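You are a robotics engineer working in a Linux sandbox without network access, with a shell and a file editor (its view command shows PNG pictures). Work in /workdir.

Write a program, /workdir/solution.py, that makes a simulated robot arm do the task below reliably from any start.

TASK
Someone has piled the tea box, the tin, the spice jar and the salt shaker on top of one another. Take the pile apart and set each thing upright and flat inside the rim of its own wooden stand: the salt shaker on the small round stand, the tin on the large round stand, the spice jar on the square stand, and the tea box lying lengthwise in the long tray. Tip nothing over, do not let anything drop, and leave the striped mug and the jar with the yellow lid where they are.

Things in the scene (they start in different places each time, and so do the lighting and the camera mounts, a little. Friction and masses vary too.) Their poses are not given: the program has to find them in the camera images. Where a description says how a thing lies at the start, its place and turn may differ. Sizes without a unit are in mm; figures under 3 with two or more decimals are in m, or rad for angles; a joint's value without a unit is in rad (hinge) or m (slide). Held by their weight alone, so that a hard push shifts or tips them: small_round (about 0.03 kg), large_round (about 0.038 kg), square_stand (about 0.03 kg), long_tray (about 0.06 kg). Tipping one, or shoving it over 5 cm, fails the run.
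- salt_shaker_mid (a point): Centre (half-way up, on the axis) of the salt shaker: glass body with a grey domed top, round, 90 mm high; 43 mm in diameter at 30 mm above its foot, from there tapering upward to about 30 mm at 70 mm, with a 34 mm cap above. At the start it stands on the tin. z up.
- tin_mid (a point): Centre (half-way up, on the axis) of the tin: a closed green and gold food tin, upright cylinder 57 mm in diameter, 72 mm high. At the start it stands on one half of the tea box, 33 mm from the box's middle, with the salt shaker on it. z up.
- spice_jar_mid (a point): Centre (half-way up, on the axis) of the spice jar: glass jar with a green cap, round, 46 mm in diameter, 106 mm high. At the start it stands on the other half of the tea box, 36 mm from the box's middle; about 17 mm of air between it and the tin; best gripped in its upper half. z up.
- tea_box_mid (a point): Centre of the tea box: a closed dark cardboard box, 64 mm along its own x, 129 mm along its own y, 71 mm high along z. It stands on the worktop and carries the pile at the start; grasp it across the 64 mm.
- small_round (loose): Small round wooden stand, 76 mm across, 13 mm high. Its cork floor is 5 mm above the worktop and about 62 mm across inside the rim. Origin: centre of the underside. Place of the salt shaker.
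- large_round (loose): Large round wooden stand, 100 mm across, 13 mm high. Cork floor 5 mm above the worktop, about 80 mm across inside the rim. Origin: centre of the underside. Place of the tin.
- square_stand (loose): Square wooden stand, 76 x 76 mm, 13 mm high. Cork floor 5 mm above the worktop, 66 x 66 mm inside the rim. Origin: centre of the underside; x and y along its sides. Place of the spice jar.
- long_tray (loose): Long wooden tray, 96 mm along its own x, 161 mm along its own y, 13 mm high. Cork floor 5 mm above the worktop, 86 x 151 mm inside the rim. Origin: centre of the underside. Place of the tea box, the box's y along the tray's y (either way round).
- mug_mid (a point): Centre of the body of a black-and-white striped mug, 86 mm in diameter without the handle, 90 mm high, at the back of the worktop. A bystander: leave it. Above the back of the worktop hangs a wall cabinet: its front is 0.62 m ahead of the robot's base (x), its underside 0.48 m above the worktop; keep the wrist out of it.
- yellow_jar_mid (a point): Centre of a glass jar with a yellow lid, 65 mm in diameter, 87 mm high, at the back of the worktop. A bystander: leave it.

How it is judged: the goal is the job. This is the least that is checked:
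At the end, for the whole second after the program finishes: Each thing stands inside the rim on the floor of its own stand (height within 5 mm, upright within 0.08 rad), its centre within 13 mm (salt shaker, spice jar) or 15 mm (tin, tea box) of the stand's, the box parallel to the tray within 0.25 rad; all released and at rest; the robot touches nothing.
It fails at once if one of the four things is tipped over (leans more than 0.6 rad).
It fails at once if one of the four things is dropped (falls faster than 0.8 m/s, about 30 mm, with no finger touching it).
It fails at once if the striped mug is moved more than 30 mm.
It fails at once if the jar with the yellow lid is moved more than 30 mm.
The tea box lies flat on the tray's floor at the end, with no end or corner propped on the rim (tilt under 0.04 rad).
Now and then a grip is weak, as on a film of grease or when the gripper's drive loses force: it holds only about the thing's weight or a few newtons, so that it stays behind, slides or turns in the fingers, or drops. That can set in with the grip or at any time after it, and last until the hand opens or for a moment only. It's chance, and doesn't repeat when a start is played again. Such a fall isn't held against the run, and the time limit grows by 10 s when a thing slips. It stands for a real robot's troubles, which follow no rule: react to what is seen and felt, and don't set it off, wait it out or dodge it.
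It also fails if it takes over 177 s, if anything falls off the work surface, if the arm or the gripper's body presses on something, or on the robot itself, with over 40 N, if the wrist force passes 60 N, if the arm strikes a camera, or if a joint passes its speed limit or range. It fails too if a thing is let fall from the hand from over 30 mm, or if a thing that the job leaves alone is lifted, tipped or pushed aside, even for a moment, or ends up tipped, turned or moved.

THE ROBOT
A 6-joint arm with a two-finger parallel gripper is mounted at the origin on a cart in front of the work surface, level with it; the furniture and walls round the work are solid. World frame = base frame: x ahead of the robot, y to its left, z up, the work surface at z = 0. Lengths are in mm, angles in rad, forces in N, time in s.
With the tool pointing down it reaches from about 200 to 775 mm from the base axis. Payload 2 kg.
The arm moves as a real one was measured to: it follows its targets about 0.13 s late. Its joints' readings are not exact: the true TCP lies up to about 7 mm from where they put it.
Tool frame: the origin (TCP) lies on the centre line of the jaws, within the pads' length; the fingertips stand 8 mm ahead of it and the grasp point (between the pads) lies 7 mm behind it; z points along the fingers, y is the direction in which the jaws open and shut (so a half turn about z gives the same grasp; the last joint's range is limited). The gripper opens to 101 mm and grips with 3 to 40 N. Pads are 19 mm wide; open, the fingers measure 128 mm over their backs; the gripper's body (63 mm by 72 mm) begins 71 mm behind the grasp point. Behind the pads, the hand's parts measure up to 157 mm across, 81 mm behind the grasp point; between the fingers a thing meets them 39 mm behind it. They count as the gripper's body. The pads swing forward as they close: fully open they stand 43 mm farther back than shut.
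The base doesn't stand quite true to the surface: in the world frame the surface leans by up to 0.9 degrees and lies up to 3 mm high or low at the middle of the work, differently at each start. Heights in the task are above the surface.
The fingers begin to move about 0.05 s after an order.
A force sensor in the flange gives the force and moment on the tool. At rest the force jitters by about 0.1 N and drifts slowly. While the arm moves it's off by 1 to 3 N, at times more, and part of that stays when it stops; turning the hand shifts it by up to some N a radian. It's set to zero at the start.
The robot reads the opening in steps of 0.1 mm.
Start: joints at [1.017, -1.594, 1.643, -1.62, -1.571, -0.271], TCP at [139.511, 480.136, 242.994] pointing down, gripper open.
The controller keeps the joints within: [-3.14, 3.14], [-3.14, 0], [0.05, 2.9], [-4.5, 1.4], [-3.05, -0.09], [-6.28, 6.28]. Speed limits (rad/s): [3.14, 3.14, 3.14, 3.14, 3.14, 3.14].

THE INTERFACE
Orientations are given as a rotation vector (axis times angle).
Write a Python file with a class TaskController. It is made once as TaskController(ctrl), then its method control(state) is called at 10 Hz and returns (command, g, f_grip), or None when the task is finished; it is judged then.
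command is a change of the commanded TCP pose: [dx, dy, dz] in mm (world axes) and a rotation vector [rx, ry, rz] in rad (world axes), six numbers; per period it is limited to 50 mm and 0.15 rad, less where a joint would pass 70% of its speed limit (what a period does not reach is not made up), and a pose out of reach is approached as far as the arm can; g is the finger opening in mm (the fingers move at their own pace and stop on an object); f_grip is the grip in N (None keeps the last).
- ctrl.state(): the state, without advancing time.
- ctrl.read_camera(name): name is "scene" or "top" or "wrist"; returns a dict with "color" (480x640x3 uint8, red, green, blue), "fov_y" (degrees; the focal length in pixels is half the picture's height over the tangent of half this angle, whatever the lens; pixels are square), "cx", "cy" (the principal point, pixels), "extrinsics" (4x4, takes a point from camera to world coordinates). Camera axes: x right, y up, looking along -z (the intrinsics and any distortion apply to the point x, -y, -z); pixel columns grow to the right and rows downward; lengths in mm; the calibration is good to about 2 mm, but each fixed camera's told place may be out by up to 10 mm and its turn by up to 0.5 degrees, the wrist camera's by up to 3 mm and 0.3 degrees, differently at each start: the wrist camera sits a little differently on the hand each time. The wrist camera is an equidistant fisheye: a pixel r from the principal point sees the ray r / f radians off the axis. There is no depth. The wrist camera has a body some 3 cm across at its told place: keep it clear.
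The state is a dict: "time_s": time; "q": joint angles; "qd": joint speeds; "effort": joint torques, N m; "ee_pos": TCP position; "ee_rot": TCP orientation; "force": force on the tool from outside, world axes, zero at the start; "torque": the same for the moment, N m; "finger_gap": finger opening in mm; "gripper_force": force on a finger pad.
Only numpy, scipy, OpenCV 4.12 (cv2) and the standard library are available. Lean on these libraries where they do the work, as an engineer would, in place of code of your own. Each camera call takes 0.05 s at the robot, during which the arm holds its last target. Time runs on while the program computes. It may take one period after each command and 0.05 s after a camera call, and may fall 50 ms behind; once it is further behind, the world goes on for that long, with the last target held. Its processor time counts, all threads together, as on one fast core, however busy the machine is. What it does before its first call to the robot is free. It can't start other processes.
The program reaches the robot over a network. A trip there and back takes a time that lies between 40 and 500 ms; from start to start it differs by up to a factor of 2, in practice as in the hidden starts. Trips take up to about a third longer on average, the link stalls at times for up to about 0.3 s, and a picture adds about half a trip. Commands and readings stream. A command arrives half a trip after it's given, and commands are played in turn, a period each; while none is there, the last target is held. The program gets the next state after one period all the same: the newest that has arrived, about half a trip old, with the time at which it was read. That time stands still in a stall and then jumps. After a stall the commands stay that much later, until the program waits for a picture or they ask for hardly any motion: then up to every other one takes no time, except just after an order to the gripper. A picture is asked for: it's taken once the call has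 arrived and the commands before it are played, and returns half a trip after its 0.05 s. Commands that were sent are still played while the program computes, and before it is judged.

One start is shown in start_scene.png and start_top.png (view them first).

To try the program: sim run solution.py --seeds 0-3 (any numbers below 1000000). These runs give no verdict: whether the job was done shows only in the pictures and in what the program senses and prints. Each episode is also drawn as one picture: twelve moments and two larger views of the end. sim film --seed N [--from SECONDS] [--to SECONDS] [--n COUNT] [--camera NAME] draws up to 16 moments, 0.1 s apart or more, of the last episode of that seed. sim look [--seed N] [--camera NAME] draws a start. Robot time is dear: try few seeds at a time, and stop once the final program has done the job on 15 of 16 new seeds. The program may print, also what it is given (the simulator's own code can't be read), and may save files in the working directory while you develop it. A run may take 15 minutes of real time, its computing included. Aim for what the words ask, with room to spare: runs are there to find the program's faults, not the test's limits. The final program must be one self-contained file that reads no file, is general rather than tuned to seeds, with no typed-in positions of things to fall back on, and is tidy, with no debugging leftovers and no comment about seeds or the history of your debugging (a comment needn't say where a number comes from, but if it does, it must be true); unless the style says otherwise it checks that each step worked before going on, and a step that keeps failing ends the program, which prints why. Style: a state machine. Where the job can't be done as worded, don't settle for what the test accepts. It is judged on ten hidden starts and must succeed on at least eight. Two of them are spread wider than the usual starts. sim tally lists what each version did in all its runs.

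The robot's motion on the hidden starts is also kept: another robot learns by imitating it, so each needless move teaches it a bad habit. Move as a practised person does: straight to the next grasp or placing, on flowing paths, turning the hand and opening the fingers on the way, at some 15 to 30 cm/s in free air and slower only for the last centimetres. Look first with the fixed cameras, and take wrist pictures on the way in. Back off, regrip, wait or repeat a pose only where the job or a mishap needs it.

View /workdir/start_scene.png

View /workdir/start_top.png

```bash
cd /workdir; ls -la; sim --help; sim run --help; sim look --help; sim film --help; nproc; python3 -c "import cv2, scipy, numpy; print(cv2.__version__, scipy.__version__, numpy.__version__)"; python3 --version
```

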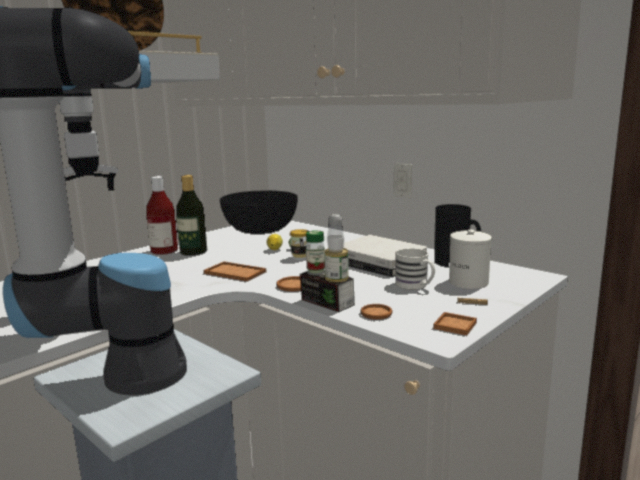

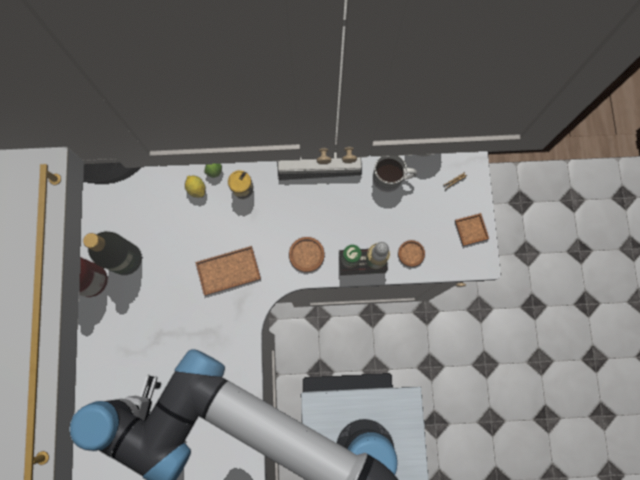

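```text
total 788
drwxr-xr-x  3 agent agent   4096 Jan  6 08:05 .
drwxr-xr-x 23 root  root    4096 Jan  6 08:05 ..
drwxr-xr-x  2 agent agent   4096 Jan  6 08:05 pics
-rw-r--r--  1 agent agent 451771 Jan  1  1970 start_scene.png
-rw-r--r--  1 agent agent 339754 Jan  1  1970 start_top.png
usage: sim [-h] {run,look,film,tally} ...

positional arguments:
  {run,look,film,tally}

options:
  -h, --help            show this help message and exit
usage: sim run [-h] [--seeds SEEDS] [--film] program

positional arguments:
  program

options:
  -h, --help     show this help message and exit
  --seeds SEEDS
  --film
usage: sim look [-h] [--seed SEED] [--camera CAMERA]

options:
  -h, --help       show this help message and exit
  --seed SEED
  --camera CAMERA
usage: sim film [-h] [--seed SEED] [--from START] [--to STOP] [--n N]
                [--camera CAMERA]

options:
  -h, --help       show this help message and exit
  --seed SEED
  --from START
  --to STOP
  --n N
  --camera CAMERA
4
4.12.0 1.16.1 2.3.5
Python 3.13.15
```

```bash
cd /workdir; for s in 0 1 2 3; do sim look --seed $s --camera top; sim look --seed $s --camera scene; done; sim look --seed 0 --camera wrist; ls pics; sim tally
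```

```text
picture: /workdir/pics/look_1.png
picture: /workdir/pics/look_2.png
picture: /workdir/pics/look_3.png
picture: /workdir/pics/look_4.png
picture: /workdir/pics/look_5.png
picture: /workdir/pics/look_6.png
picture: /workdir/pics/look_7.png
picture: /workdir/pics/look_8.png
picture: /workdir/pics/look_9.png
look_1.png
look_2.png
look_3.png
look_4.png
look_5.png
look_6.png
look_7.png
look_8.png
look_9.png
no runs yet
```

```bash
cd /workdir; python3 -c "
import cv2,numpy as np
I=[cv2.imread(f'pics/look_{i}.png') for i in range(1,10)]
print([i.shape for i in I])
cv2.imwrite('a.png',np.vstack([np.hstack([I[0],I[2]]),np.hstack([I[4],I[6]])]))
cv2.imwrite('b.png',np.vstack([np.hstack([I[1],I[3]]),np.hstack([I[5],I[7]])]))
"
```

View /workdir/a.png

View /workdir/b.png

View /workdir/pics/look_9.png

```text
[(480, 640, 3), (480, 640, 3), (480, 640, 3), (480, 640, 3), (480, 640, 3), (480, 640, 3), (480, 640, 3), (480, 640, 3), (480, 640, 3)]
```

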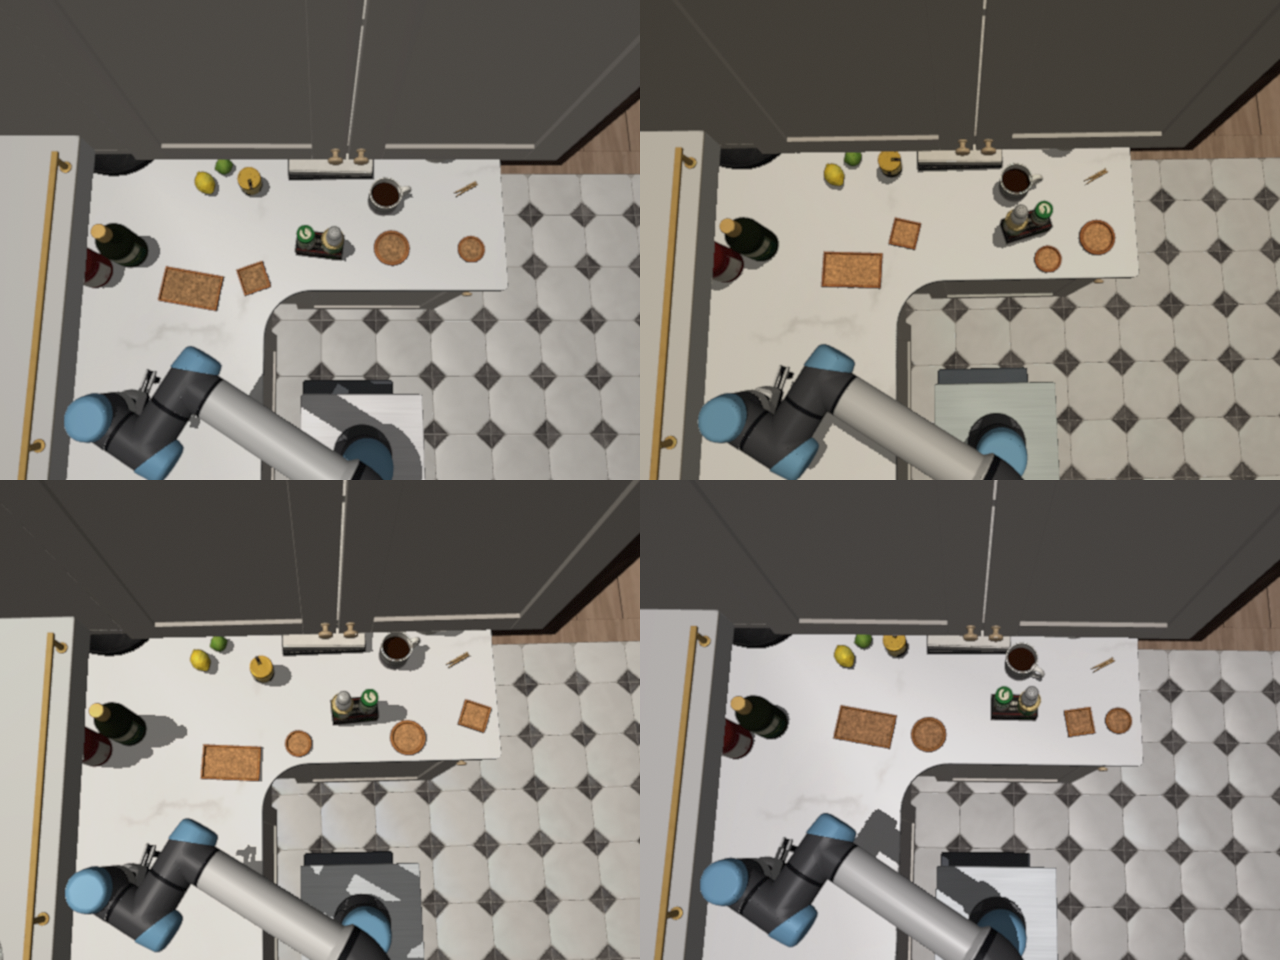

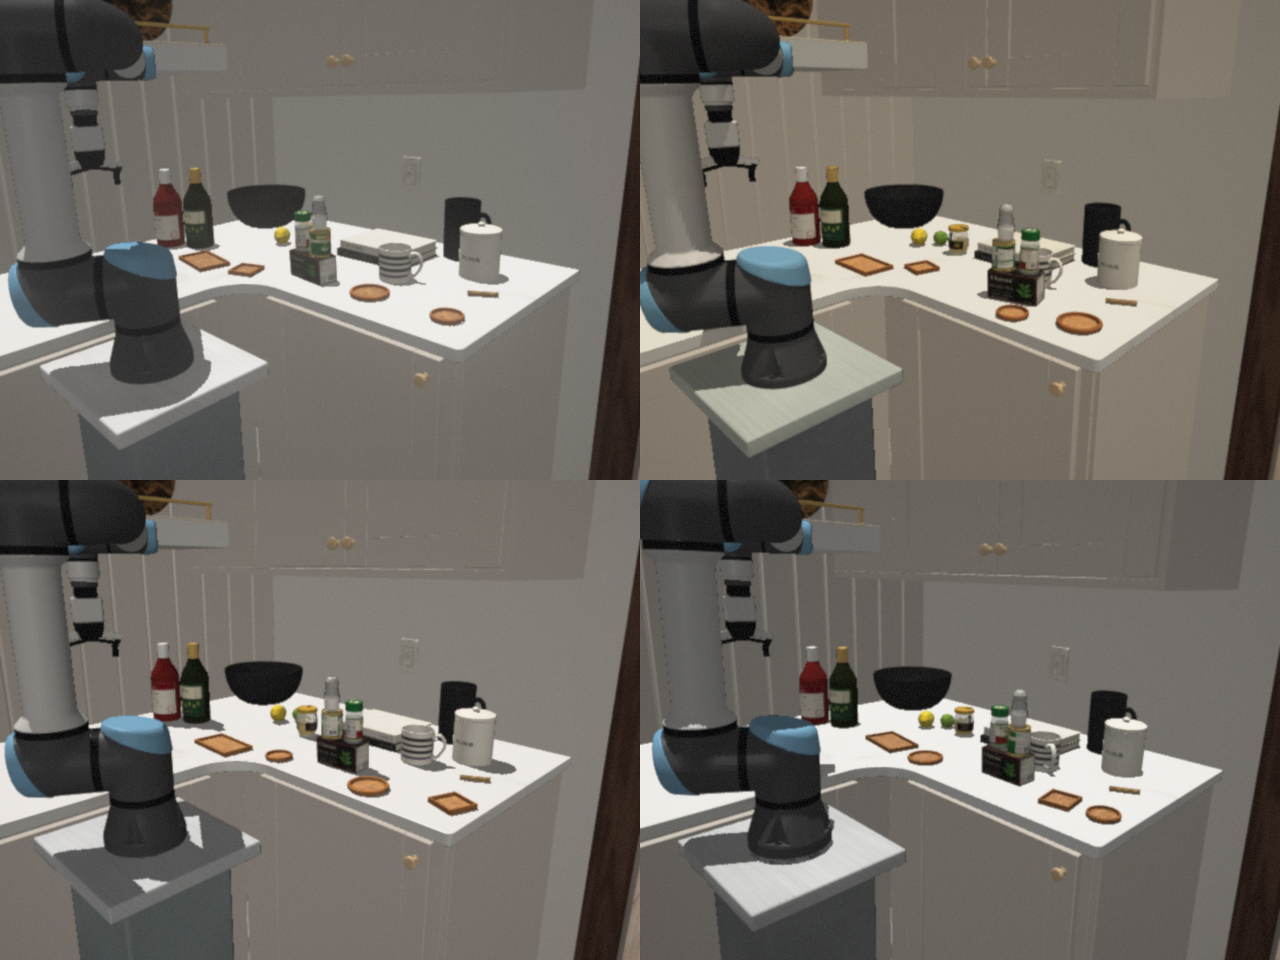

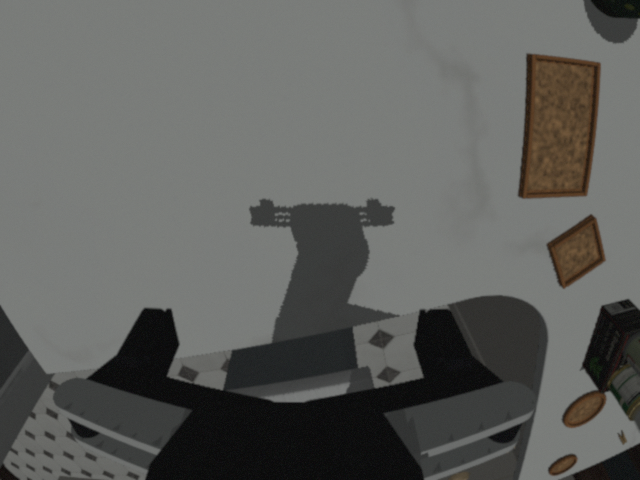

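```bash
cd /workdir; mkdir -p data; cat > probe.py <<'E'
import pickle, numpy as np, os, time
class TaskController:
    def __init__(s, ctrl): s.c=ctrl
    def control(s, st):
        d={'state':st}
        for n in ('top','scene','wrist'):
            d[n]=s.c.read_camera(n)
            print(n, s.c.state()['time_s'], {k:v for k,v in d[n].items() if k!='color'})
        print(st)
        i=0
        while os.path.exists(f'/workdir/data/p{i}.pkl'): i+=1
        pickle.dump(d,open(f'/workdir/data/p{i}.pkl','wb'))
        print('saved',i)
        return None
E
time sim run probe.py --seeds 0-1; ls data pics
```

```text
seed 0: ran (2.0 s)
  peaks (forces smoothed over 0.04 s; joint_speed as a share of its limit): {'wrist_N': 0.03, 'joint_speed': 0.0}
  printed:
    top 0.1667 {'fov_y': 43.766362171111254, 'cx': 321.9171591261792, 'cy': 235.14585611419284, 'extrinsics': array([[-6.13943777e-03,  9.77375998e-01, -2.11420119e-01,
             2.30443992e+02],
           [-9.99952629e-01, -7.59739409e-03, -6.08439586e-03,
             9.21904288e+01],
           [-7.55298444e-03,  2.11372749e-01,  9.77376342e-01,
             1.62592161e+03],
           [ 0.00000000e+00,  0.00000000e+00,  0.00000000e+00,
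             1.00000000e+00]])}
    scene 0.4 {'fov_y': 47.9952156498834, 'cx': 316.60643385506455, 'cy': 235.37587655713304, 'extrinsics': array([[ 6.92907707e-01,  2.08003976e-01, -6.90371824e-01,
            -4.37910825e+02],
           [-7.19874293e-01,  1.45469616e-01, -6.78689614e-01,
            -8.82749107e+02],
           [-4.07420137e-02,  9.67250193e-01,  2.50533733e-01,
             4.86806658e+02],
           [ 0.00000000e+00,  0.00000000e+00,  0.00000000e+00,
             1.00000000e+00]])}
    wrist 0.65 {'fov_y': 61.83736245753875, 'cx': 312.81758726191526, 'cy': 241.36478824349282, 'extrinsics': array([[ 9.60115727e-01,  2.52710066e-01,  1.19647036e-01,
             1.75671747e+02],
           [-2.79601643e-01,  8.66473869e-01,  4.13577024e-01,
             5.74163951e+02],
           [ 8.44046794e-04, -4.30535313e-01,  9.02573339e-01,
             4.08738723e+02],
           [ 0.00000000e+00,  0.00000000e+00,  0.00000000e+00,
             1.00000000e+00]])}
    {'time_s': 0.0, 'q': array([ 1.0167  , -1.5939  ,  1.6434  , -1.6203  , -1.5708  , -0.271308]), 'qd': array([ 0.00152453, -0.00075618, -0.0021413 , -0.00136508, -0.00233847,
           -0.0003485 ]), 'effort': array([ 4.53316429e-02, -2.19623121e+01, -2.24621294e+01, -2.42801923e+00,
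           -2.29325278e-02,  2.07447891e-02]), 'ee_pos': array([139.51062181, 480.13551055, 242.99386732]), 'ee_rot': array([2.51232421e+00, 1.88621801e+00, 7.47471053e-06]), 'force': array([0., 0., 0.]), 'torque': array([-5.97018728e-05, -8.40024424e-04,  5.08139510e-04]), 'gripper_force': 0.0, 'finger_gap': 100.77600000000001}
    saved 1
seed 1: ran (1.88 s)
  peaks (forces smoothed over 0.04 s; joint_speed as a share of its limit): {'wrist_N': 0.03, 'joint_speed': 0.0}
  printed:
    top 0.15 {'fov_y': 43.766362171111254, 'cx': 321.9171591261792, 'cy': 235.14585611419284, 'extrinsics': array([[-1.88306844e-02,  9.83642308e-01, -1.79145795e-01,
             2.44936903e+02],
           [-9.99822678e-01, -1.85021298e-02,  3.50478620e-03,
             9.79120836e+01],
           [ 1.32877244e-04,  1.79180026e-01,  9.83816294e-01,
             1.61907916e+03],
           [ 0.00000000e+00,  0.00000000e+00,  0.00000000e+00,
             1.00000000e+00]])}
    scene 0.3417 {'fov_y': 47.9952156498834, 'cx': 316.60643385506455, 'cy': 235.37587655713304, 'extrinsics': array([[ 6.97223127e-01,  1.99165578e-01, -6.88631240e-01,
            -4.13962867e+02],
           [-7.16744289e-01,  1.76862133e-01, -6.74534959e-01,
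            -8.58691713e+02],
           [-1.25513550e-02,  9.63873881e-01,  2.66063160e-01,
             5.03344075e+02],
           [ 0.00000000e+00,  0.00000000e+00,  0.00000000e+00,
             1.00000000e+00]])}
    wrist 0.5333 {'fov_y': 61.83736245753875, 'cx': 312.81758726191526, 'cy': 241.36478824349282, 'extrinsics': array([[ 9.60115718e-01,  2.52710100e-01,  1.19647034e-01,
             1.75672714e+02],
           [-2.79601672e-01,  8.66473882e-01,  4.13576977e-01,
             5.74163688e+02],
           [ 8.44049489e-04, -4.30535267e-01,  9.02573361e-01,
             4.08739339e+02],
           [ 0.00000000e+00,  0.00000000e+00,  0.00000000e+00,
             1.00000000e+00]])}
    {'time_s': 0.0, 'q': array([ 1.0167  , -1.5939  ,  1.6434  , -1.6203  , -1.5708  , -0.271296]), 'qd': array([-0.00040423,  0.00042274, -0.00225321,  0.00012277,  0.00317385,
            0.00231147]), 'effort': array([ -0.29221338, -21.43782401, -22.47585956,  -2.44444165,
             0.02481891,   0.04833554]), 'ee_pos': array([139.51062181, 480.13551055, 242.99386732]), 'ee_rot': array([2.51233553e+00, 1.88620293e+00, 7.47473017e-06]), 'force': array([0., 0., 0.]), 'torque': array([0.00973636, 0.00649053, 0.00366877]), 'gripper_force': 0.0, 'finger_gap': 100.77600000000001}
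    saved 0
2 run
data:
p0.pkl
p1.pkl

pics:
look_1.png
look_2.png
look_3.png
look_4.png
look_5.png
look_6.png
look_7.png
look_8.png
look_9.png

real	0m8.124s
user	0m0.046s
sys	0m0.008s
```

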